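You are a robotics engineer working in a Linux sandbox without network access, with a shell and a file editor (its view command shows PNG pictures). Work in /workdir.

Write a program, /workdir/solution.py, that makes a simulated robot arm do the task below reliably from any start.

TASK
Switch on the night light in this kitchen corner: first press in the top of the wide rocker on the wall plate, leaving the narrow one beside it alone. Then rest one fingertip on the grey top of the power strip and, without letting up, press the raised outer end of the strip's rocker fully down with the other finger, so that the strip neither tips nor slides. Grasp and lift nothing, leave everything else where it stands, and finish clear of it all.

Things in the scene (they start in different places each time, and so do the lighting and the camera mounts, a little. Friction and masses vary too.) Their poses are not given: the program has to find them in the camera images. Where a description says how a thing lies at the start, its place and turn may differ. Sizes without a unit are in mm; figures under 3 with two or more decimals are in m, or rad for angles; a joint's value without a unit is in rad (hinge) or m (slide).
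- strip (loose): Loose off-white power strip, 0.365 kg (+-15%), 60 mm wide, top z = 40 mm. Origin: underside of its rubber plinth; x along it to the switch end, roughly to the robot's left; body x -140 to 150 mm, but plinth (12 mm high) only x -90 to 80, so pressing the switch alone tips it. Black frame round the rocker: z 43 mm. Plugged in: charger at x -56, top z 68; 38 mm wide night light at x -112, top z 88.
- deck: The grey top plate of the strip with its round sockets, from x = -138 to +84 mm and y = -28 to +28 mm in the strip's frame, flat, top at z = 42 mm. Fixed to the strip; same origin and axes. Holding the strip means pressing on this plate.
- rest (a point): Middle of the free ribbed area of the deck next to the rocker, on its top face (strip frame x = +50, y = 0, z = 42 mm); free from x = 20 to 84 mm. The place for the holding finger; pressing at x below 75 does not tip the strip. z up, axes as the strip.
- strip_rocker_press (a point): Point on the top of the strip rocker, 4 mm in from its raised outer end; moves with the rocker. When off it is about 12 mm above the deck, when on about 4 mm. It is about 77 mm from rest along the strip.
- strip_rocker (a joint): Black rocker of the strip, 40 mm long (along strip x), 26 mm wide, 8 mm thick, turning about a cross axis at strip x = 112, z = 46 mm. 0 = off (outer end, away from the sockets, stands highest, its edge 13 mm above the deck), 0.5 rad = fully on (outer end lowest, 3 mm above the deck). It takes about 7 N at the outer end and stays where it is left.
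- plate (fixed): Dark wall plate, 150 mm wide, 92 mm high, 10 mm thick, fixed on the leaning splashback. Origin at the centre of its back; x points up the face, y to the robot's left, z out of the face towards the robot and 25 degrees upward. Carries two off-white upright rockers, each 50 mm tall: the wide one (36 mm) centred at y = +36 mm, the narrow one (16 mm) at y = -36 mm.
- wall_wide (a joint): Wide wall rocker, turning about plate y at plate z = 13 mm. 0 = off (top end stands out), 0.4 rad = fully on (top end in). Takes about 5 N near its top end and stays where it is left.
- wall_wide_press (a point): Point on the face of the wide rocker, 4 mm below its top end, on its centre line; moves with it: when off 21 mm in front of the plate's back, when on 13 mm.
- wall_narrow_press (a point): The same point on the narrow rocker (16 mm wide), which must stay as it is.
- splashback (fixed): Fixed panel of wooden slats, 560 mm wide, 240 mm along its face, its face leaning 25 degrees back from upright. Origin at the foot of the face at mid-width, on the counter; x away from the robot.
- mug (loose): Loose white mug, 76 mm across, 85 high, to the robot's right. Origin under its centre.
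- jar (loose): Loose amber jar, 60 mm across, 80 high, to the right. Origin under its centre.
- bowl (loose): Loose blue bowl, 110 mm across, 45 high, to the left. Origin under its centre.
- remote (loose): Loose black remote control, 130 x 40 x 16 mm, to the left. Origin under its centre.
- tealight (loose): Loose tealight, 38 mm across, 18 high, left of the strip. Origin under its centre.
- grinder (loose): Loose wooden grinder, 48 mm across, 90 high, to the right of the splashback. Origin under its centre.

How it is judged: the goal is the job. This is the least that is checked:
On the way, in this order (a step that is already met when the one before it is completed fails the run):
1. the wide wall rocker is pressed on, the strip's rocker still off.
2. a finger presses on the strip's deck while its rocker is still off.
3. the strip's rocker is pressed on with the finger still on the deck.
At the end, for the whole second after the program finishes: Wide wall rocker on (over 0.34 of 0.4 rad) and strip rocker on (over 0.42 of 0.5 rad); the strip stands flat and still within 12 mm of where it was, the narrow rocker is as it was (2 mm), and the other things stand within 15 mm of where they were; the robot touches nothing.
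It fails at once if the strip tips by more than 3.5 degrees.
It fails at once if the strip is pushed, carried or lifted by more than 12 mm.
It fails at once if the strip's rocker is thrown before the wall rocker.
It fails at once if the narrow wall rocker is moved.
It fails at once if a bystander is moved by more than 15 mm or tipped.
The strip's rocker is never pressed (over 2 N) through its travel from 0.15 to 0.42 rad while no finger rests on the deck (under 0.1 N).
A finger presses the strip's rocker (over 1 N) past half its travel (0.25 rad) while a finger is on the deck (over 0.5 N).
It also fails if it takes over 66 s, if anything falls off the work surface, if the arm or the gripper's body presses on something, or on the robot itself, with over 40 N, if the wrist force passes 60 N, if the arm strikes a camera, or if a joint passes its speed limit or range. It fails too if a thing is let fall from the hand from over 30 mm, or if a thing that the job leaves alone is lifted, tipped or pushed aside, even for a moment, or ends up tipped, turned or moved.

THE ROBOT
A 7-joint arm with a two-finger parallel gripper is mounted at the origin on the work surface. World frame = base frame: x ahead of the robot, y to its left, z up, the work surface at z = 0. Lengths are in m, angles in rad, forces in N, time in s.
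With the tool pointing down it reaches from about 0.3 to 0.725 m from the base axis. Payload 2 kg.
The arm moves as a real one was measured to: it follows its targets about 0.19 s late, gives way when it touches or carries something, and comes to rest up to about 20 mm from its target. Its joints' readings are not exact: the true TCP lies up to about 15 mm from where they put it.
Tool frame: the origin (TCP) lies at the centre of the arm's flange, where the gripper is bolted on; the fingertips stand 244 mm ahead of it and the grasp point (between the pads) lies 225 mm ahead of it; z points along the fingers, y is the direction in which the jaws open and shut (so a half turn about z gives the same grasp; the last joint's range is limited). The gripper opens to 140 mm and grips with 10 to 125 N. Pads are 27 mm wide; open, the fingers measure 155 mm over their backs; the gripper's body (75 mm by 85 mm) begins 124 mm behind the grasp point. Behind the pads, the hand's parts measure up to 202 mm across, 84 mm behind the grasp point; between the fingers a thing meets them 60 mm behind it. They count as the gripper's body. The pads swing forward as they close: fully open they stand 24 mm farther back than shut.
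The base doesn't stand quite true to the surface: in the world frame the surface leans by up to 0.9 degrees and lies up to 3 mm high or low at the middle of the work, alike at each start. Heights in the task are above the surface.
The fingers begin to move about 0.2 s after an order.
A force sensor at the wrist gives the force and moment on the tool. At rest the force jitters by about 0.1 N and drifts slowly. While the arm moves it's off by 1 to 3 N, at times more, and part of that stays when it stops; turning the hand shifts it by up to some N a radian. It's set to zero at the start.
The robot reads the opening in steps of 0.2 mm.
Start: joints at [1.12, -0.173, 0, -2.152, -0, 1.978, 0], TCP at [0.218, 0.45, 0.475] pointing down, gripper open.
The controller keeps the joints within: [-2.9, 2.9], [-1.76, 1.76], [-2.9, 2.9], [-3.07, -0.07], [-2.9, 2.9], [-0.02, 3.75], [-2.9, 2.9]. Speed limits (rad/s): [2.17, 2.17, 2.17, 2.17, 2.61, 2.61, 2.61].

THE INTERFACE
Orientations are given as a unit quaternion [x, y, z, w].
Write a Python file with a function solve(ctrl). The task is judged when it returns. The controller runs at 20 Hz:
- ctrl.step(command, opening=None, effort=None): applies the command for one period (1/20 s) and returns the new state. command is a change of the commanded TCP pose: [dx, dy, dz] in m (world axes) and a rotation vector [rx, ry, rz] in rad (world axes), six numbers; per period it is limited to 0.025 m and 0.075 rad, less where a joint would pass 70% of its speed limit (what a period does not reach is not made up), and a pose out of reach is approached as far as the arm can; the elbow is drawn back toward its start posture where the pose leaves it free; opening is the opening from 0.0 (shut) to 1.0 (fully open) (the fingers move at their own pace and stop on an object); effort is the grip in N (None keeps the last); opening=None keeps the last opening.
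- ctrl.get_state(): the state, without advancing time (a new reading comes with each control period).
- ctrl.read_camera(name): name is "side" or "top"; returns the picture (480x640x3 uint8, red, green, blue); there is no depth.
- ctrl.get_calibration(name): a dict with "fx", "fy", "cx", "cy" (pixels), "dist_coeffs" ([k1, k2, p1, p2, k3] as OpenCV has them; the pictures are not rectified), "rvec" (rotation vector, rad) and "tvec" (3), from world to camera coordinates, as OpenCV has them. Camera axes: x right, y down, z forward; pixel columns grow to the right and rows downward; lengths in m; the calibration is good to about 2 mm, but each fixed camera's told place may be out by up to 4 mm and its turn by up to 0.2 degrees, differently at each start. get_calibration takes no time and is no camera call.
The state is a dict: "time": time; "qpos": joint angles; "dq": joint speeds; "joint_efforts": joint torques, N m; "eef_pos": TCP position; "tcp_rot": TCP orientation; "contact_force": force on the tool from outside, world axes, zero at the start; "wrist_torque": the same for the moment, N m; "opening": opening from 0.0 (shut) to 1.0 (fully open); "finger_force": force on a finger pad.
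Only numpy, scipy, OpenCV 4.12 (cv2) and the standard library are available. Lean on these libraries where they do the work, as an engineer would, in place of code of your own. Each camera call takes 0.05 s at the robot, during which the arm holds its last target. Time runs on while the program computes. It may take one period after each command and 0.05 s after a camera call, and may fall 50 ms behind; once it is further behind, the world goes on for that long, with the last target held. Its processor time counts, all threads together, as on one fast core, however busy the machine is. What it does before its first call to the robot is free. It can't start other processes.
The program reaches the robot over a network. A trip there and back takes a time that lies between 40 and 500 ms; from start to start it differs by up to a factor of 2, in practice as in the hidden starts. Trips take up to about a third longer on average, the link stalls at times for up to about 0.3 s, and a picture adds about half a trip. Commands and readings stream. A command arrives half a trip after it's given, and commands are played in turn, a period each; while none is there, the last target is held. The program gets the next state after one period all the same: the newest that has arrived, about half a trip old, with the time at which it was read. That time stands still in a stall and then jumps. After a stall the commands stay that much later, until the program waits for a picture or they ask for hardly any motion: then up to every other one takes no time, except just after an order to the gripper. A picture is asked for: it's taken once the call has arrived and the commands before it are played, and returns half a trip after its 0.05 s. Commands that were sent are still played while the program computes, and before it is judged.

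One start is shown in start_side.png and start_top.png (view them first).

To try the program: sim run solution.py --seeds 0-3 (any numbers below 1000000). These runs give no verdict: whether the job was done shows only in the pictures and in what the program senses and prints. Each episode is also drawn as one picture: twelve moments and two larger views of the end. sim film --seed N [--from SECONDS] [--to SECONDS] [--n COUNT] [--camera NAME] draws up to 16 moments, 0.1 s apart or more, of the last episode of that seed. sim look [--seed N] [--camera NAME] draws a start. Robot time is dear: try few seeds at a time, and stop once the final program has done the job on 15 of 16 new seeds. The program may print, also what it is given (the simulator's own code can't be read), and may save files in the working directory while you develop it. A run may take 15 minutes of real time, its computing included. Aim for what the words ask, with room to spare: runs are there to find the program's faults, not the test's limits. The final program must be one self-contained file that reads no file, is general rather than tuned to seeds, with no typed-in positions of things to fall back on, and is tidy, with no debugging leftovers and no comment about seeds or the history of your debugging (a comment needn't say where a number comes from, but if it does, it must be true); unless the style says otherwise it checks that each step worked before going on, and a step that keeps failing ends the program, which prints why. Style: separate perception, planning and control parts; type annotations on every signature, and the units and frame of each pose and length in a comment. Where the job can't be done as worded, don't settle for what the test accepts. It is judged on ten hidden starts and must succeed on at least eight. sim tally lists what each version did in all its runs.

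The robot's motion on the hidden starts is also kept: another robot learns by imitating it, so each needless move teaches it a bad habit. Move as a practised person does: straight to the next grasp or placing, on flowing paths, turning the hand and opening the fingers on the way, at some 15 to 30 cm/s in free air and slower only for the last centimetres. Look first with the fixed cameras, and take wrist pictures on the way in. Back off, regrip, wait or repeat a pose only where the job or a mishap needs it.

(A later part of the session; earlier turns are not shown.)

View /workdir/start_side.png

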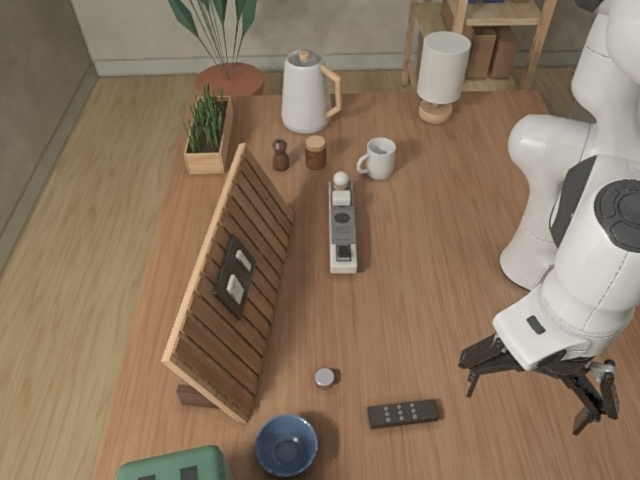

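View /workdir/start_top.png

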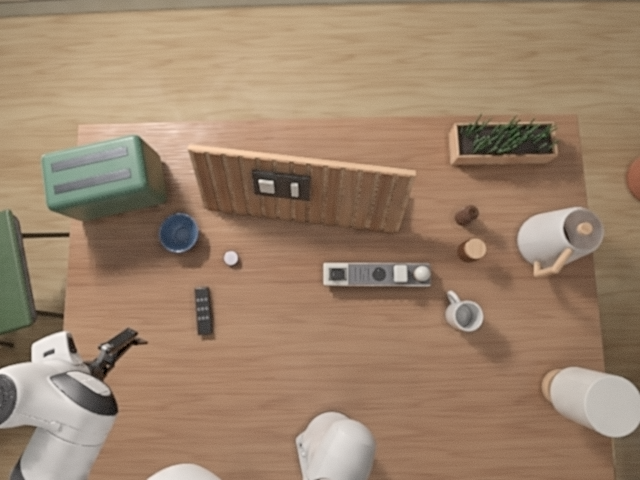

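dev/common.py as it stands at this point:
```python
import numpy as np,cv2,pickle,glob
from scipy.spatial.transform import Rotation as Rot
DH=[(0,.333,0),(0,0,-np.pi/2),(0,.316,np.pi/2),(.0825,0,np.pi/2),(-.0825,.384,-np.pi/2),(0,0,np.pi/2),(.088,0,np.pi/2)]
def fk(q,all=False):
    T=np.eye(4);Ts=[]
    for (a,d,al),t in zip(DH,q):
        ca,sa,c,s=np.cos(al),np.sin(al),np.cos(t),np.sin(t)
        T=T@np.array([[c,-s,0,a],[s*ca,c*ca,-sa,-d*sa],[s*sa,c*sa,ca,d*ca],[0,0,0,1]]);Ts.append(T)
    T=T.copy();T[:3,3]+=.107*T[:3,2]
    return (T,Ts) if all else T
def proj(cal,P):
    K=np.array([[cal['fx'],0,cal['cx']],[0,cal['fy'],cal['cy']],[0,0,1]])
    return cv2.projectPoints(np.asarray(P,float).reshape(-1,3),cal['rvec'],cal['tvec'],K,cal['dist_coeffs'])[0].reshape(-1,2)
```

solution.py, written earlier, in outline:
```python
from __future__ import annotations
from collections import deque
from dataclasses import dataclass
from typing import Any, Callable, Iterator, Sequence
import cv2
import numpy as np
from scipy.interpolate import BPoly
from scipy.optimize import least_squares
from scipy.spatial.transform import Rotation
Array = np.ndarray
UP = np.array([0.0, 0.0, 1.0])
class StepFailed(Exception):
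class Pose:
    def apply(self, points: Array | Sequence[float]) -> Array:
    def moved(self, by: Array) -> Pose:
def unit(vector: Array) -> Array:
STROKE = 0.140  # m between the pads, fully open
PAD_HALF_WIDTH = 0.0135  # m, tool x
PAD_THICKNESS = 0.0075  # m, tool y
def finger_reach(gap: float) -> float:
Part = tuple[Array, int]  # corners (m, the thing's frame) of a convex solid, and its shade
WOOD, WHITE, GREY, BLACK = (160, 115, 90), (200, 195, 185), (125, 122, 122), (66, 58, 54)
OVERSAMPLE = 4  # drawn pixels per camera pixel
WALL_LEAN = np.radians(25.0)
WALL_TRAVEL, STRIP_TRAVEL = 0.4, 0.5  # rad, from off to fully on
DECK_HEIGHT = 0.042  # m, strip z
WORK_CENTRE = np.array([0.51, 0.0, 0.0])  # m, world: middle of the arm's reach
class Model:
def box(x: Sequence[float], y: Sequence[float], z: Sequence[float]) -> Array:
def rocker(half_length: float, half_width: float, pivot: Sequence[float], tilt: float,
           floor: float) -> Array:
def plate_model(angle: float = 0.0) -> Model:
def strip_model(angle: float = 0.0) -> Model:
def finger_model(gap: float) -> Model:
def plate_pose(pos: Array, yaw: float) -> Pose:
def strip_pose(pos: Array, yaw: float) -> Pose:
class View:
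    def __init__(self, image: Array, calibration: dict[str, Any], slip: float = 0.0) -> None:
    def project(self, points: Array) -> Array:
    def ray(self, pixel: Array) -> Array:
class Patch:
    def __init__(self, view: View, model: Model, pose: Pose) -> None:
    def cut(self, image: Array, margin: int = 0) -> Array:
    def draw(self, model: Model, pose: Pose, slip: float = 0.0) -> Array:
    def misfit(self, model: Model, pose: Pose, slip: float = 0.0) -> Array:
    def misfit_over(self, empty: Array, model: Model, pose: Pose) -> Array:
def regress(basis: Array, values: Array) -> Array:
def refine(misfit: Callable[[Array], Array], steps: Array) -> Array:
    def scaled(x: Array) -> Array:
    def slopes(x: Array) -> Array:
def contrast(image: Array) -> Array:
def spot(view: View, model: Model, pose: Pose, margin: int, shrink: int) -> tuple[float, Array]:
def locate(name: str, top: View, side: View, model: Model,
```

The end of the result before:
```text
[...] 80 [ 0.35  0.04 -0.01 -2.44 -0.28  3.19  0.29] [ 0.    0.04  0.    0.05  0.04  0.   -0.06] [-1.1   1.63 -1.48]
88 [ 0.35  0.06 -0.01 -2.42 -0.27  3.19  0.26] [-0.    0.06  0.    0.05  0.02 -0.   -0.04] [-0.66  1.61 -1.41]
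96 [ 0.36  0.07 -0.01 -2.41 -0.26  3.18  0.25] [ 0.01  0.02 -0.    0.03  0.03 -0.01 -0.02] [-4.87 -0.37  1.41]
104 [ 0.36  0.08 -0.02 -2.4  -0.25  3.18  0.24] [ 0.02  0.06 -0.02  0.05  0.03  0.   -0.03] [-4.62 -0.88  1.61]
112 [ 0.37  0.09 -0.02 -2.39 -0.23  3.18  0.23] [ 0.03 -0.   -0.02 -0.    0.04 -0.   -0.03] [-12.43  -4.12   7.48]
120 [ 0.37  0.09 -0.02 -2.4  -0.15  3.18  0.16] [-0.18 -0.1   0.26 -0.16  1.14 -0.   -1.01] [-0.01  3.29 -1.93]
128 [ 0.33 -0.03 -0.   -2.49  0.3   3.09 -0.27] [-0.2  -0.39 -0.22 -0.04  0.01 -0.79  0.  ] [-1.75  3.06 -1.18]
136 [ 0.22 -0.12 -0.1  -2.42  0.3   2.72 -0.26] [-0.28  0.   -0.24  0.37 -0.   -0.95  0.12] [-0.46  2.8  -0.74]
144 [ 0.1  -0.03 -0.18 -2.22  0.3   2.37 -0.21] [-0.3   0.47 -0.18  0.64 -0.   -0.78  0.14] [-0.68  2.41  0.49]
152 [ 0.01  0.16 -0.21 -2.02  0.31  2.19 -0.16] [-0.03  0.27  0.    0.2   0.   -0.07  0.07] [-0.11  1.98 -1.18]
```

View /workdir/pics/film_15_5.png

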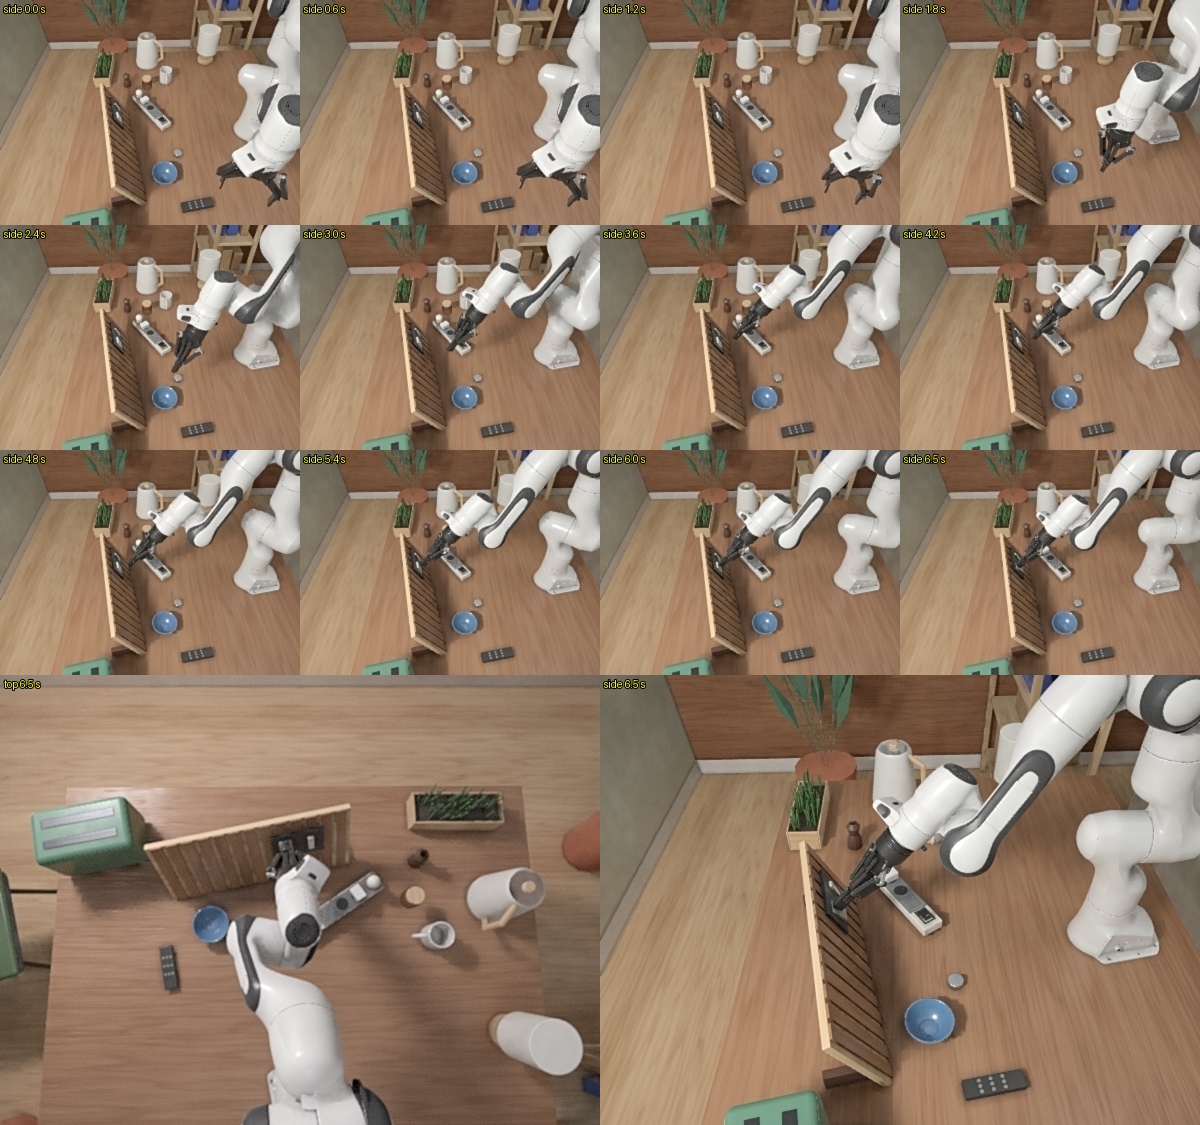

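```bash
cd /workdir; python3 dev/roll.py data/r2_203291.pkl 5 | cut -c1-170; python3 dev/roll.py data/r2_178580.pkl 3| cut -c1-170
```

```bash
cd /workdir; cat > dev/t4.py <<'E'
import sys;sys.path[:0]=['dev','.']
from common import *
import solution as S
from scipy.optimize import least_squares
np.set_printoptions(suppress=True,linewidth=200,precision=4)
fl=lambda s:S.Pose(s['eef_pos'],Rot.from_quat(s['tcp_rot']))
D=[]
for f in ['r1_199720','r2_178580','r2_200352','r2_195575','r2_203291']:
    d=pickle.load(open(f'data/{f}.pkl','rb'));P=d['pics'];V=[S.View(p[1],d['cal'][p[0]]) for p in P];N={a[0]:i for i,a in d['notes']}
    pl,slip=S.locate('p',V[0],V[1],S.plate_model(),S.plate_pose,.13);st,_=S.locate('s',V[0],V[1],S.strip_model(),S.strip_pose,0)
    V[2].slip[1]=slip
    ew=S.locate_fingers([(V[2],V[0].image),(V[3],V[1].image)],fl(P[2][2]),0,np.eye(3))
    F=fl(P[0][2]);F=S.Pose(F.pos,F.rot*Rot.from_euler('z',np.pi));V[0].slip[1]=slip
    try: e0=S.locate_fingers([(V[0],V[2].image),(V[1],V[3].image)],F,.14,np.eye(3))
    except Exception as e: e0=np.zeros(3)
    o=[(P[2][2]['qpos'],np.array([0,0,.244]),ew)]
    es=None
    if len(P)>4:
        F=fl(P[4][2]).moved(ew);gap=P[4][2]['opening']*.14;sight=S.unit(F.apply([0,-.04,.238])-V[4].centre);a=S.unit(np.cross(sight,S.UP))
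        es=ew+S.locate_fingers([(V[4],V[1].image)],F,gap,np.array([a,np.cross(sight,a)]))
        tip=np.array([0,gap/2+.0075,S.finger_reach(gap)]);z=fl(d['log'][N['touch']][2]).apply(tip)[2]+es[2]-st.pos[2]-.042
        es=es-sight*z/sight[2];o.append((P[4][2]['qpos'],np.array([0,-.04,.238]),es))
    print(f,'strip z',st.pos[2].round(4),'start',e0,'wall',ew,'strip',es)
    D.append((o,st.pos[2]))
def res(x):
    r=[x[:7]/.02*.001]
    for k,(o,z) in enumerate(D):
        c=x[7+3*k:10+3*k];r+=[c[:2]/.004*.001,[(c[2]-z)/.002*.001]]
        for q,t,e in o:
            A=fk(q+x[:7]);B=fk(q);r.append((A-B)[:3]@np.r_[t,1]+c-e)
    return np.concatenate(r)
s=least_squares(res,np.zeros(7+3*len(D)));print(s.x[:7],s.x[7:].reshape(-1,3),s.fun[7:].reshape(-1,3)*1e3,sep='\n')
E
OMP_NUM_THREADS=1 python3 dev/t4.py
```

```text
[0.033, -0.062, 2.155]
160 9.19 F [  -0.3   -0.4   -0.6] M/83mm [   1.1   -0.9    0.1] ff  0.00 roll 12.44 13.25 -0.81 [  39.5    7.5   79.6] [  32.7   10.9   83.4] 78.4
165 9.44 F [   0.4    0.4   -0.2] M/83mm [  -0.9    0.1    0.1] ff  0.00 roll 12.59 13.41 -0.82 [  36.7    9.0   78.6] [  22.8    7.9   63.2] 78.4
170 9.70 F [  -0.9    0.2   -0.1] M/83mm [  -0.4   -2.5   -0.0] ff  0.00 roll 12.53 13.64 -1.12 [  25.7   13.3   61.1] [  19.1    5.8   41.3] 78.4
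175 9.95 F [   0.1   -0.3   -0.0] M/83mm [   1.1    0.3   -0.1] ff  0.00 roll 12.57 13.83 -1.26 [  22.5   13.0   40.0] [  16.4    0.6   33.4] 78.4
180 10.19 F [  -0.2    0.1   -0.2] M/83mm [  -0.5   -0.6   -0.1] ff  0.00 roll 12.74 13.97 -1.23 [  21.1    7.3   31.3] [  13.6    0.0   27.6] 78.4
185 10.44 F [  -0.3    0.0    0.1] M/83mm [  -0.1   -0.8    0.0] ff  0.00 roll 12.93 13.99 -1.06 [  18.0    4.3   27.4] [  12.2   -0.2   23.5] 78.4
190 10.69 F [   0.2    0.2    0.2] M/83mm [  -0.8    0.5   -0.0] ff  0.00 roll 13.02 13.99 -0.97 [  16.8    2.3   23.8] [  10.8    0.8   20.1] 78.4
195 10.94 F [  -0.5   -0.0   -0.2] M/83mm [   0.1   -1.2    0.1] ff  0.00 roll 13.12 13.93 -0.81 [  16.2    1.9   20.2] [  10.6    2.3   19.8] 78.4
200 11.02 F [   0.1   -0.3    0.1] M/83mm [   0.6    0.5   -0.1] ff  0.00 roll 13.16 13.88 -0.72 [  16.2    2.1   19.6] [  10.4    2.9   19.6] 78.4
205 11.45 F [   0.1    0.1   -0.4] M/83mm [  -0.3    0.3    0.0] ff  0.00 roll 13.33 13.73 -0.40 [  17.1    2.5   18.1] [   9.2    3.5   19.9] 78.4
210 11.69 F [  -0.2   -0.1   -0.3] M/83mm [   0.1   -0.7   -0.0] ff  0.00 roll 13.45 13.55 -0.10 [  17.5    2.5   18.0] [   8.4    4.6   20.2] 78.4
215 11.94 F [  -0.3   -0.2   -0.3] M/83mm [   0.6   -0.9    0.0] ff  0.00 roll 13.55 13.29  0.27 [  17.5    2.6   17.5] [   7.3    5.6   20.8] 78.4
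220 12.20 F [  -0.3    0.1   -0.3] M/83mm [  -0.4   -1.0   -0.0] ff  0.00 roll 13.65 13.00  0.65 [  18.0    2.9   16.9] [   6.1    6.4   21.6] 78.4
225 12.44 F [  -0.4   -0.2   -0.1] M/83mm [   0.5   -1.2    0.0] ff  0.00 roll 13.67 12.68  0.99 [  18.2    2.9   16.7] [   4.6    7.2   22.6] 78.4
230 12.70 F [  -0.2   -0.4   -0.2] M/83mm [   1.2   -0.7    0.0] ff  0.00 roll 13.41 12.48  0.94 [  16.8    3.0   16.6] [   3.5    7.9   23.2] 78.4
235 12.94 F [   0.2   -0.2   -0.2] M/83mm [   0.6    0.6    0.0] ff  0.00 roll 13.18 12.39  0.79 [  15.5    3.0   16.5] [   2.3    8.3   23.0] 78.4
240 13.20 F [   0.3   -0.1   -0.7] M/83mm [   0.1    0.7   -0.0] ff  0.00 roll 13.07 12.36  0.72 [  14.6    2.9   16.4] [   0.1    8.3   21.1] 78.4
245 13.44 F [  -0.0   -0.2   -0.1] M/83mm [   0.6   -0.1   -0.1] ff  0.00 roll 13.03 12.34  0.69 [  13.0    3.2   15.7] [  -2.5    7.9   18.2] 78.4
250 13.69 F [   0.3   -0.1   -0.3] M/83mm [   0.1    0.9   -0.0] ff  0.00 roll 13.00 12.34  0.65 [  10.5    3.8   14.4] [  -4.6    6.8   14.9] 78.4
255 13.94 F [   0.3   -0.1   -0.3] M/83mm [   0.1    1.0   -0.1] ff  0.00 roll 12.97 12.36  0.61 [   7.9    4.5   13.0] [  -5.6    5.5   12.2] 78.4
260 14.20 F [  -0.1   -0.1   -0.4] M/83mm [   0.3   -0.3   -0.0] ff  0.00 roll 12.94 12.39  0.55 [   5.9    5.0   11.9] [  -4.6    4.3   11.4] 78.4
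265 14.45 F [  -0.2   -0.4   -0.1] M/83mm [   1.1   -0.5    0.1] ff  0.00 roll 12.95 12.41  0.53 [   5.7    5.1   11.7] [  -3.3    2.9   10.8] 78.4
270 14.70 F [  -0.2   -0.3   -0.2] M/83mm [   0.7   -0.6   -0.0] ff  0.00 roll 12.96 12.43  0.53 [   7.1    5.1   11.2] [  -2.6    1.8   10.5] 78.4
275 14.94 F [  -0.1   -0.1   -0.4] M/83mm [   0.4   -0.3    0.0] ff  0.00 roll 12.96 12.45  0.51 [   8.2    5.2   10.1] [  -2.6    0.7   10.6] 78.4
280 15.18 F [  -0.4   -0.3   -0.3] M/83mm [   0.7   -1.1    0.0] ff  0.00 roll 12.96 12.47  0.49 [   8.5    5.3    9.6] [  -2.7   -0.7   10.9] 78.4
285 15.45 F [  -0.2    0.0   -0.1] M/83mm [  -0.2   -0.5   -0.1] ff  0.00 roll 12.96 12.49  0.47 [   8.1    5.2    9.6] [  -2.6   -2.0   11.2] 78.4
290 15.70 F [  -0.2   -0.2   -0.3] M/83mm [   0.5   -0.6    0.1] ff  0.00 roll 12.96 12.50  0.46 [   7.9    5.2    9.6] [  -2.5   -3.3   11.4] 78.4
295 15.95 F [  -0.0   -0.3   -0.0] M/83mm [   0.9   -0.1   -0.0] ff  0.00 roll 12.97 12.52  0.45 [   8.0    4.2    9.8] [  -2.8   -4.5   11.0] 78.4
300 16.20 F [  -0.3   -0.2   -0.5] M/83mm [   0.4   -1.0    0.0] ff  0.00 roll 12.98 12.53  0.45 [   7.9    2.4    9.9] [  -5.0   -5.4    8.2] 78.4
305 16.44 F [  -0.2    0.1    0.0] M/83mm [  -0.4   -0.7   -0.1] ff  0.00 roll 12.98 12.54  0.44 [   6.9    1.4    8.7] [  -7.5   -6.0    5.1] 78.4
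310 16.69 F [  -0.0   -0.2    0.0] M/83mm [   0.5   -0.1    0.0] ff  0.00 roll 12.97 12.55  0.42 [   4.4    1.2    5.7] [  -9.9   -6.9    2.0] 78.4
315 16.95 F [  -0.1   -0.2   -0.0] M/83mm [   0.6   -0.3    0.1] ff  0.00 roll 12.95 12.57  0.38 [   1.8    0.9    2.5] [ -12.2   -8.1   -1.0] 78.4
320 17.20 F [   0.7    2.2    2.9] M/83mm [   3.4   -1.0    0.8] ff  2.77 roll 12.94 12.61  0.33 [   0.0    0.0   -0.0] [ -14.7   -9.2   -4.0] 78.4
325 17.45 F [   1.2    2.0    3.1] M/83mm [   2.2   -2.4    0.7] ff  3.22 roll 13.01 12.61  0.40 [  -0.1    0.0   -0.1] [ -14.0   -7.6  -20.1] 78.4
330 17.60 F [   1.1    2.9    7.9] M/83mm [   3.0   -4.5    0.9] ff  8.01 roll 13.06 12.61  0.45 [  -0.1    0.1   -0.3] [ -13.5   -6.7  -23.0] 78.4
335 17.95 F [   0.4    4.7   13.4] M/83mm [   5.7   -6.2    1.7] ff 13.69 roll 13.14 12.61  0.53 [  -0.1    0.1   -0.6] [ -13.3   -4.1  -28.6] 78.4
340 18.19 F [   0.4    5.4   15.3] M/83mm [   6.4   -6.1    2.0] ff 15.79 roll 13.18 12.61  0.57 [  -0.2    0.2   -0.6] [ -13.2   -2.0  -33.7] 78.4
345 18.45 F [   0.2    6.7   21.3] M/83mm [   9.4   -7.7    2.6] ff 21.54 roll 13.22 11.93  1.29 [  -0.2    0.2   -0.9] [ -13.1    1.8  -36.9] 78.4
350 18.69 F [  -0.4    7.2   24.6] M/83mm [  11.1   -8.6    3.0] ff 25.03 roll 13.23 10.81  2.43 [  -0.2    0.2   -1.0] [ -13.2    5.3  -38.6] 78.4
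355 18.95 F [   0.3    7.0   25.7] M/83mm [   9.1  -10.0    2.2] ff 25.91 roll 12.74  9.68  3.06 [  -0.2    0.3   -1.0] [ -13.0    9.0  -40.2] 78.4
360 19.20 F [   0.4    6.2   26.3] M/83mm [   8.7  -11.7    1.1] ff 26.55 roll 11.97  8.56  3.41 [  -0.0    0.3   -1.0] [ -12.8   12.1  -41.4] 78.4
365 19.45 F [   0.4    5.3   27.3] M/83mm [   8.8   -9.6    0.6] ff 26.99 roll 10.77  7.43  3.33 [   0.2    0.2   -0.9] [ -12.5   14.7  -42.4] 78.4
370 19.69 F [   0.5    5.0   27.4] M/83mm [   6.9   -7.6    0.2] ff 27.31 roll  9.58  6.31  3.28 [   0.5    0.2   -0.7] [ -12.2   17.1  -43.4] 78.4
375 19.94 F [   0.1    4.3   27.5] M/83mm [   6.9   -7.9    0.1] ff 27.67 roll  8.38  5.18  3.20 [   0.7    0.2   -0.6] [ -12.3   19.3  -44.2] 78.4
380 20.19 F [  -0.6    3.3   27.8] M/83mm [   7.1  -15.2    0.6] ff 27.74 roll  7.31  4.06  3.26 [   1.0    0.2   -0.4] [ -12.5   21.2  -45.0] 78.4
385 20.45 F [  -0.7    3.1   28.0] M/83mm [   6.1  -17.1    0.5] ff 27.82 roll  6.27  3.08  3.19 [   1.3    0.2   -0.3] [ -12.9   22.5  -45.6] 78.7
390 20.52 F [  -0.7    2.9   28.0] M/83mm [   6.2  -17.9    0.3] ff 27.95 roll  5.94  2.86  3.08 [   1.4    0.1   -0.2] [ -13.0   23.5  -46.0] 78.7
395 20.94 F [   0.3    2.2   28.8] M/83mm [   6.1  -15.4   -0.4] ff 29.19 roll  4.50  2.56  1.95 [   1.8    0.1   -0.0] [ -12.8   24.3  -46.3] 78.7
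400 21.19 F [  -0.0    2.0   28.8] M/83mm [   5.9  -16.8   -0.3] ff 29.56 roll  4.17  2.18  1.99 [   1.9    0.1   -0.0] [ -12.8   25.5  -46.8] 78.7
405 21.44 F [   0.2    1.7   28.8] M/83mm [   5.3  -16.0   -0.6] ff 30.10 roll  3.77  1.81  1.96 [   2.0    0.1    0.0] [ -12.7   26.3  -47.2] 78.7
410 21.70 F [   0.2    1.7   28.8] M/83mm [   4.7  -15.6   -0.6] ff 30.57 roll  3.34  1.43  1.91 [   2.0    0.1    0.1] [ -12.6   27.2  -47.7] 78.7
415 21.94 F [  -0.0    1.5   29.4] M/83mm [   4.5  -16.2   -0.8] ff 31.09 roll  2.94  1.06  1.88 [   2.1    0.1    0.1] [ -12.4   27.8  -47.9] 78.7
420 22.19 F [  -0.2    1.4   29.5] M/83mm [   4.4  -18.7   -0.4] ff 31.24 roll  2.58  0.68  1.89 [   2.2    0.1    0.2] [ -12.5   28.5  -48.1] 78.7
425 22.45 F [   0.0    1.1   29.5] M/83mm [   4.5  -20.2   -0.4] ff 31.33 roll  2.30  0.31  1.99 [   2.5    0.1    0.4] [ -12.6   29.2  -48.2] 78.7
430 22.70 F [   0.1    1.0   29.4] M/83mm [   4.3  -20.7   -0.2] ff 31.41 roll  1.96  1.68  0.28 [   2.8    0.2    0.6] [ -12.5   29.5  -48.4] 78.7
435 22.94 F [   0.3    0.7   29.0] M/83mm [   3.9  -18.4    0.7] ff 30.57 roll  1.87  5.68 -3.81 [   2.8    0.2    0.7] [ -12.5   29.5  -48.4] 78.7
440 23.20 F [   3.0    1.1   28.4] M/83mm [   4.5   -8.2   -0.4] ff 28.83 roll  4.47  6.48 -2.02 [   1.3    0.4   -0.1] [ -11.7   28.4  -41.1] 78.7
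445 23.44 F [   2.4    0.5   21.3] M/83mm [   2.0   -7.5   -0.1] ff 21.94 roll  5.90  6.50 -0.59 [   1.2    0.3   -0.0] [  -5.8   21.5    8.8] 78.4
[-0.018, -0.032, 2.13]
162 9.22 F [  -0.4    0.5    0.3] M/83mm [  -1.2   -1.2    0.1] ff  0.00 roll 11.81 13.70 -1.89 [  22.0  -15.9   80.6] [  22.5   -4.3   82.1] 78.4
165 9.37 F [   0.4   -0.1    0.3] M/83mm [   0.5    0.3    0.1] ff  0.00 roll 12.22 13.95 -1.74 [  22.6  -14.2   80.2] [  17.7   -1.7   68.8] 78.4
168 9.45 F [   0.3    0.1    0.9] M/83mm [  -0.3    0.2    0.2] ff  0.00 roll 12.54 13.83 -1.29 [  21.3  -13.5   78.4] [  15.8    0.3   52.2] 78.4
171 9.67 F [  -1.0    0.5    0.8] M/83mm [  -1.0   -2.2    0.1] ff  0.00 roll 13.00 13.79 -0.80 [  14.5   -8.3   63.6] [  16.5    0.9   44.3] 78.4
174 9.82 F [  -0.3   -0.2    0.0] M/83mm [   0.8   -0.4   -0.0] ff  0.00 roll 12.97 13.85 -0.88 [  12.6   -6.0   52.0] [  16.7    0.5   37.1] 78.4
177 9.97 F [  -0.0    0.8   -0.4] M/83mm [  -2.3   -0.0    0.0] ff  0.00 roll 12.88 13.88 -1.00 [  13.6   -6.8   42.5] [  15.7    1.2   30.9] 78.4
180 10.12 F [   0.3   -0.6   -0.1] M/83mm [   1.6    0.5    0.1] ff  0.00 roll 12.86 13.90 -1.04 [  14.2   -7.4   34.7] [  14.6    2.6   25.7] 78.4
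183 10.27 F [  -0.1    0.3   -0.3] M/83mm [  -1.0   -0.2   -0.0] ff  0.00 roll 12.89 13.94 -1.06 [  13.0   -6.7   28.4] [  13.9    3.4   22.9] 78.4
186 10.42 F [   0.1    0.3    0.3] M/83mm [  -0.5    0.5    0.1] ff  0.00 roll 12.94 13.96 -1.01 [  11.6   -5.1   23.9] [  13.2    3.6   20.5] 78.4
189 10.57 F [  -0.1    0.3    0.1] M/83mm [  -0.6   -0.2    0.0] ff  0.00 roll 13.00 13.94 -0.94 [  10.8   -4.3   21.2] [  12.5    3.9   18.1] 78.4
192 10.72 F [  -0.1    0.1    0.8] M/83mm [  -0.1   -0.2    0.1] ff  0.00 roll 13.04 13.93 -0.89 [  10.4   -4.2   19.2] [  12.3    4.1   16.9] 78.4
195 10.87 F [   0.1    0.3    0.4] M/83mm [  -0.7    0.2   -0.0] ff  0.00 roll 13.03 13.92 -0.89 [   9.9   -3.8   17.3] [  11.3    4.6   15.0] 78.4
198 11.03 F [   0.1    0.1    0.2] M/83mm [  -0.2    0.2   -0.0] ff  0.00 roll 13.02 13.92 -0.90 [   9.5   -3.5   15.7] [  10.1    5.0   13.0] 78.4
201 11.17 F [   0.2    0.6   -0.1] M/83mm [  -1.6    0.5    0.1] ff  0.00 roll 13.02 13.91 -0.89 [   8.7   -3.3   14.1] [   8.8    5.5   11.0] 78.4
204 11.32 F [  -0.1    0.6   -0.2] M/83mm [  -1.8   -0.3    0.0] ff  0.00 roll 13.02 13.90 -0.88 [   7.4   -2.8   12.0] [   7.6    6.0    9.0] 78.4
207 11.47 F [   0.1    0.4   -0.4] M/83mm [  -1.1    0.2    0.1] ff  0.00 roll 13.02 13.90 -0.88 [   6.1   -2.3    9.9] [   6.4    6.5    7.0] 78.4
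210 11.62 F [   0.2    0.3    0.1] M/83mm [  -0.9    0.4    0.0] ff  0.00 roll 13.02 13.90 -0.88 [   4.9   -1.8    7.9] [   5.1    7.0    5.0] 78.4
213 11.77 F [  -0.2    0.1    0.1] M/83mm [  -0.3   -0.5   -0.0] ff  0.00 roll 13.02 13.89 -0.88 [   3.7   -1.3    6.0] [   3.8    7.5    3.0] 78.4
216 11.92 F [  -0.1   -0.5    0.1] M/83mm [   1.4   -0.3   -0.1] ff  0.00 roll 13.02 13.89 -0.87 [   2.5   -0.9    4.0] [   2.5    8.0    1.1] 78.4
219 12.05 F [   0.0    0.1   -0.3] M/83mm [  -0.3    0.1   -0.0] ff  0.00 roll 13.02 13.88 -0.87 [   1.3   -0.4    2.2] [   1.2    8.5   -0.9] 78.4
222 12.22 F [   1.0    0.1    1.4] M/83mm [  -1.5   -2.0    0.0] ff  2.17 roll 13.02 13.88 -0.86 [  -0.1    0.1    0.1] [  -0.0    9.0   -2.8] 78.4
225 12.36 F [   1.0    2.0    4.8] M/83mm [   2.0   -2.0    0.7] ff  4.80 roll 13.13 13.88 -0.75 [  -0.1    0.0   -0.0] [   0.5   10.1  -14.5] 78.4
228 12.51 F [  -0.1    4.6   13.9] M/83mm [   6.4   -2.9    1.9] ff 13.94 roll 13.36 13.88 -0.52 [  -0.1    0.0   -0.3] [   0.5   11.3  -17.5] 78.4
231 12.67 F [  -0.6    7.4   20.2] M/83mm [   8.9   -6.6    3.0] ff 20.22 roll 13.69 13.65  0.03 [  -0.2    0.0   -0.5] [  -0.0   13.8  -16.1] 78.4
234 12.82 F [  -0.0    5.0   17.4] M/83mm [   7.1   -5.9    2.2] ff 17.47 roll 13.74 12.98  0.76 [  -0.1    0.1   -0.4] [   0.1   15.7  -20.2] 78.4
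237 12.97 F [  -1.6    6.3   21.6] M/83mm [   9.3   -6.1    2.8] ff 21.16 roll 13.59 12.30  1.29 [  -0.1    0.1   -0.5] [  -0.1   16.8  -23.4] 78.4
240 13.12 F [  -2.2    7.5   24.7] M/83mm [  11.0   -5.7    3.1] ff 24.38 roll 13.37 11.63  1.74 [   0.0    0.1   -0.6] [  -1.3   19.6  -22.5] 78.4
243 13.27 F [  -1.9    6.8   23.5] M/83mm [   9.2   -6.1    2.6] ff 23.50 roll 13.12 10.95  2.16 [   0.1    0.1   -0.5] [  -2.0   22.1  -23.7] 78.4
246 13.42 F [  -1.0    6.4   24.1] M/83mm [   8.5   -5.8    2.0] ff 23.85 roll 12.64 10.28  2.36 [   0.2    0.1   -0.5] [  -2.1   23.4  -26.3] 78.4
249 13.57 F [  -0.8    6.8   25.8] M/83mm [   8.2   -6.3    1.8] ff 25.54 roll 12.03  9.60  2.42 [   0.3    0.1   -0.4] [  -2.1   25.5  -26.4] 78.4
252 13.72 F [  -0.7    5.8   25.5] M/83mm [   8.5   -6.9    1.4] ff 25.42 roll 11.31  8.93  2.38 [   0.4    0.0   -0.4] [  -2.6   27.6  -26.9] 78.4
255 13.87 F [  -0.1    5.0   25.5] M/83mm [   7.3   -6.7    1.1] ff 25.02 roll 10.53  8.25  2.27 [   0.5    0.0   -0.3] [  -2.7   28.6  -28.6] 78.4
258 14.01 F [   0.3    5.0   26.4] M/83mm [   7.4   -6.6    1.0] ff 25.99 roll  9.82  7.58  2.24 [   0.6   -0.0   -0.2] [  -2.4   30.2  -29.2] 78.4
261 14.17 F [   0.5    4.6   26.9] M/83mm [   7.5   -6.3    0.9] ff 26.41 roll  9.05  6.90  2.15 [   0.7   -0.0   -0.2] [  -2.4   31.9  -29.4] 78.4
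264 14.32 F [   0.6    4.1   26.5] M/83mm [   6.2   -6.4    0.7] ff 26.09 roll  8.27  6.23  2.04 [   0.9   -0.1   -0.1] [  -2.3   32.9  -30.5] 78.4
267 14.47 F [  -0.1    3.5   26.9] M/83mm [   6.6  -14.9    1.1] ff 26.56 roll  7.62  5.55  2.07 [   1.0   -0.1    0.1] [  -2.3   33.8  -31.3] 78.4
270 14.62 F [   0.0    3.4   27.2] M/83mm [   6.2  -16.0    1.0] ff 26.62 roll  7.00  4.88  2.12 [   1.2   -0.1    0.2] [  -2.3   35.0  -31.6] 78.7
273 14.77 F [   0.6    2.8   27.2] M/83mm [   6.4  -15.7    0.9] ff 26.53 roll  6.28  4.20  2.08 [   1.5   -0.1    0.2] [  -2.2   35.9  -32.2] 78.7
276 14.92 F [   0.3    2.6   27.2] M/83mm [   6.0  -17.3    0.6] ff 27.05 roll  5.55  3.98  1.57 [   1.7   -0.2    0.3] [  -1.8   36.6  -33.0] 78.7
279 15.07 F [   0.6    2.9   28.1] M/83mm [   5.6  -15.0    0.6] ff 28.07 roll  4.94  3.75  1.18 [   1.8   -0.2    0.4] [  -1.8   37.6  -33.3] 78.7
282 15.21 F [   0.6    2.9   28.1] M/83mm [   4.9  -15.8    0.6] ff 28.35 roll  4.64  3.53  1.11 [   1.9   -0.2    0.4] [  -1.5   38.6  -33.5] 78.7
285 15.37 F [   0.8    2.5   27.9] M/83mm [   4.7  -15.3    0.3] ff 28.50 roll  4.36  3.30  1.06 [   2.0   -0.2    0.4] [  -1.3   39.2  -34.0] 78.7
288 15.52 F [   0.5    2.7   28.3] M/83mm [   3.6  -15.7    0.4] ff 28.92 roll  4.09  3.08  1.01 [   2.0   -0.2    0.5] [  -1.2   39.9  -34.5] 78.7
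291 15.67 F [   0.6    2.0   28.2] M/83mm [   5.3  -15.0   -0.1] ff 29.38 roll  3.82  2.85  0.97 [   2.1   -0.2    0.5] [  -1.1   40.8  -34.7] 78.7
294 15.82 F [   0.8    1.9   28.5] M/83mm [   4.8  -14.7   -0.2] ff 29.58 roll  3.56  2.63  0.93 [   2.1   -0.2    0.5] [  -0.7   41.0  -35.1] 78.7
297 15.97 F [   1.1    1.7   28.4] M/83mm [   4.9  -13.2   -0.3] ff 29.90 roll  3.29  2.40  0.88 [   2.2   -0.2    0.5] [  -0.4   41.6  -35.4] 78.7
300 16.12 F [   1.0    1.8   28.8] M/83mm [   4.6  -13.1   -0.3] ff 30.34 roll  3.02  2.18  0.84 [   2.2   -0.2    0.6] [  -0.1   42.3  -35.7] 78.7
303 16.27 F [   0.6    1.8   29.2] M/83mm [   4.3  -14.7   -0.2] ff 30.73 roll  2.75  1.95  0.79 [   2.3   -0.2    0.6] [   0.1   42.7  -35.8] 78.7
306 16.40 F [   0.6    2.0   29.0] M/83mm [   3.0  -17.1    0.4] ff 30.52 roll  2.57  1.73  0.84 [   2.4   -0.2    0.7] [   0.3   43.3  -36.0] 78.7
309 16.57 F [   0.7    1.5   29.0] M/83mm [   3.7  -18.5    0.3] ff 30.58 roll  2.34  1.58  0.76 [   2.6   -0.1    0.8] [   0.5   43.7  -36.2] 78.7
312 16.72 F [   0.9    1.5   29.2] M/83mm [   3.6  -17.8    0.3] ff 30.58 roll  2.16  2.23 -0.07 [   2.7   -0.1    0.9] [   0.5   43.9  -36.3] 78.7
315 16.87 F [   0.5    1.3   29.2] M/83mm [   4.0  -16.9    0.3] ff 30.76 roll  2.00  4.63 -2.63 [   2.9   -0.1    1.0] [   0.5   43.9  -36.3] 78.7
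318 17.01 F [  -1.0    0.7   28.1] M/83mm [   3.2  -14.7    3.1] ff 29.58 roll  2.21  7.03 -4.82 [   2.8    0.1    0.9] [   0.5   43.9  -36.3] 78.7
321 17.17 F [   1.5    4.4   32.1] M/83mm [   7.8   -6.9    0.7] ff 31.79 roll  3.89  7.83 -3.94 [   1.6   -0.2    0.4] [   0.6   43.6  -35.3] 78.7
324 17.32 F [   2.4    3.5   29.5] M/83mm [   5.2  -12.3    0.9] ff 29.44 roll  6.01  7.83 -1.82 [   1.3    0.0    0.3] [   0.9   40.4  -22.9] 78.7
327 17.47 F [   1.8    0.6   23.1] M/83mm [   1.5   -9.1    0.3] ff 23.09 roll  6.58  7.83 -1.25 [   1.3    0.1    0.4] [   1.8   32.4    7.6] 78.7
```

```text
r1_199720 strip z 0.0083 start [-0.0056  0.0004 -0.0046] wall [-0.0064 -0.0002 -0.0084] strip [-0.0082  0.0086 -0.0011]
r2_178580 strip z 0.0041 start [-0.0062  0.0007 -0.0086] wall [-0.0054  0.0006 -0.0136] strip [-0.0084  0.007  -0.0051]
r2_200352 strip z 0.0114 start [-0.0057  0.0024 -0.0042] wall [-0.0095  0.0048 -0.0121] strip [-0.0076  0.0126  0.0014]
r2_195575 strip z 0.0016 start [-0.0065  0.0022 -0.0095] wall [-0.0055  0.0042 -0.0106] strip None
r2_203291 strip z 0.0067 start [-0.0069 -0.0023 -0.0046] wall [-0.007  -0.0064 -0.0122] strip [-0.0083  0.0079 -0.003 ]
[-0.0063  0.0154  0.0119 -0.0113  0.0295 -0.0095  0.0179]
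[[ 0.0026  0.0021  0.0082]
 [ 0.0026  0.0013  0.0041]
 [ 0.0008  0.0052  0.0095]
 [ 0.0038  0.0047  0.0053]
 [ 0.0004 -0.0031  0.0077]]
[[ 0.6478  0.5242 -0.0225]
 [-0.0405 -0.0945  0.3469]
 [-0.1214 -0.0365 -0.3357]
 [ 0.6539  0.3294 -0.0126]
 [-0.1857 -0.0946  0.7868]
 [ 0.0222  0.0123 -0.7805]
 [ 0.2014  1.2994 -0.9228]
 [ 1.966  -0.6372  4.3578]
 [-2.0163  0.3123 -3.8964]
 [ 0.9493  1.1656  1.8552]
 [-0.2373 -0.2914 -0.9276]
 [ 0.1067 -0.7863  0.5354]
 [-1.1954 -0.3549  1.6008]
 [ 1.1688  0.5514 -1.8686]]
```

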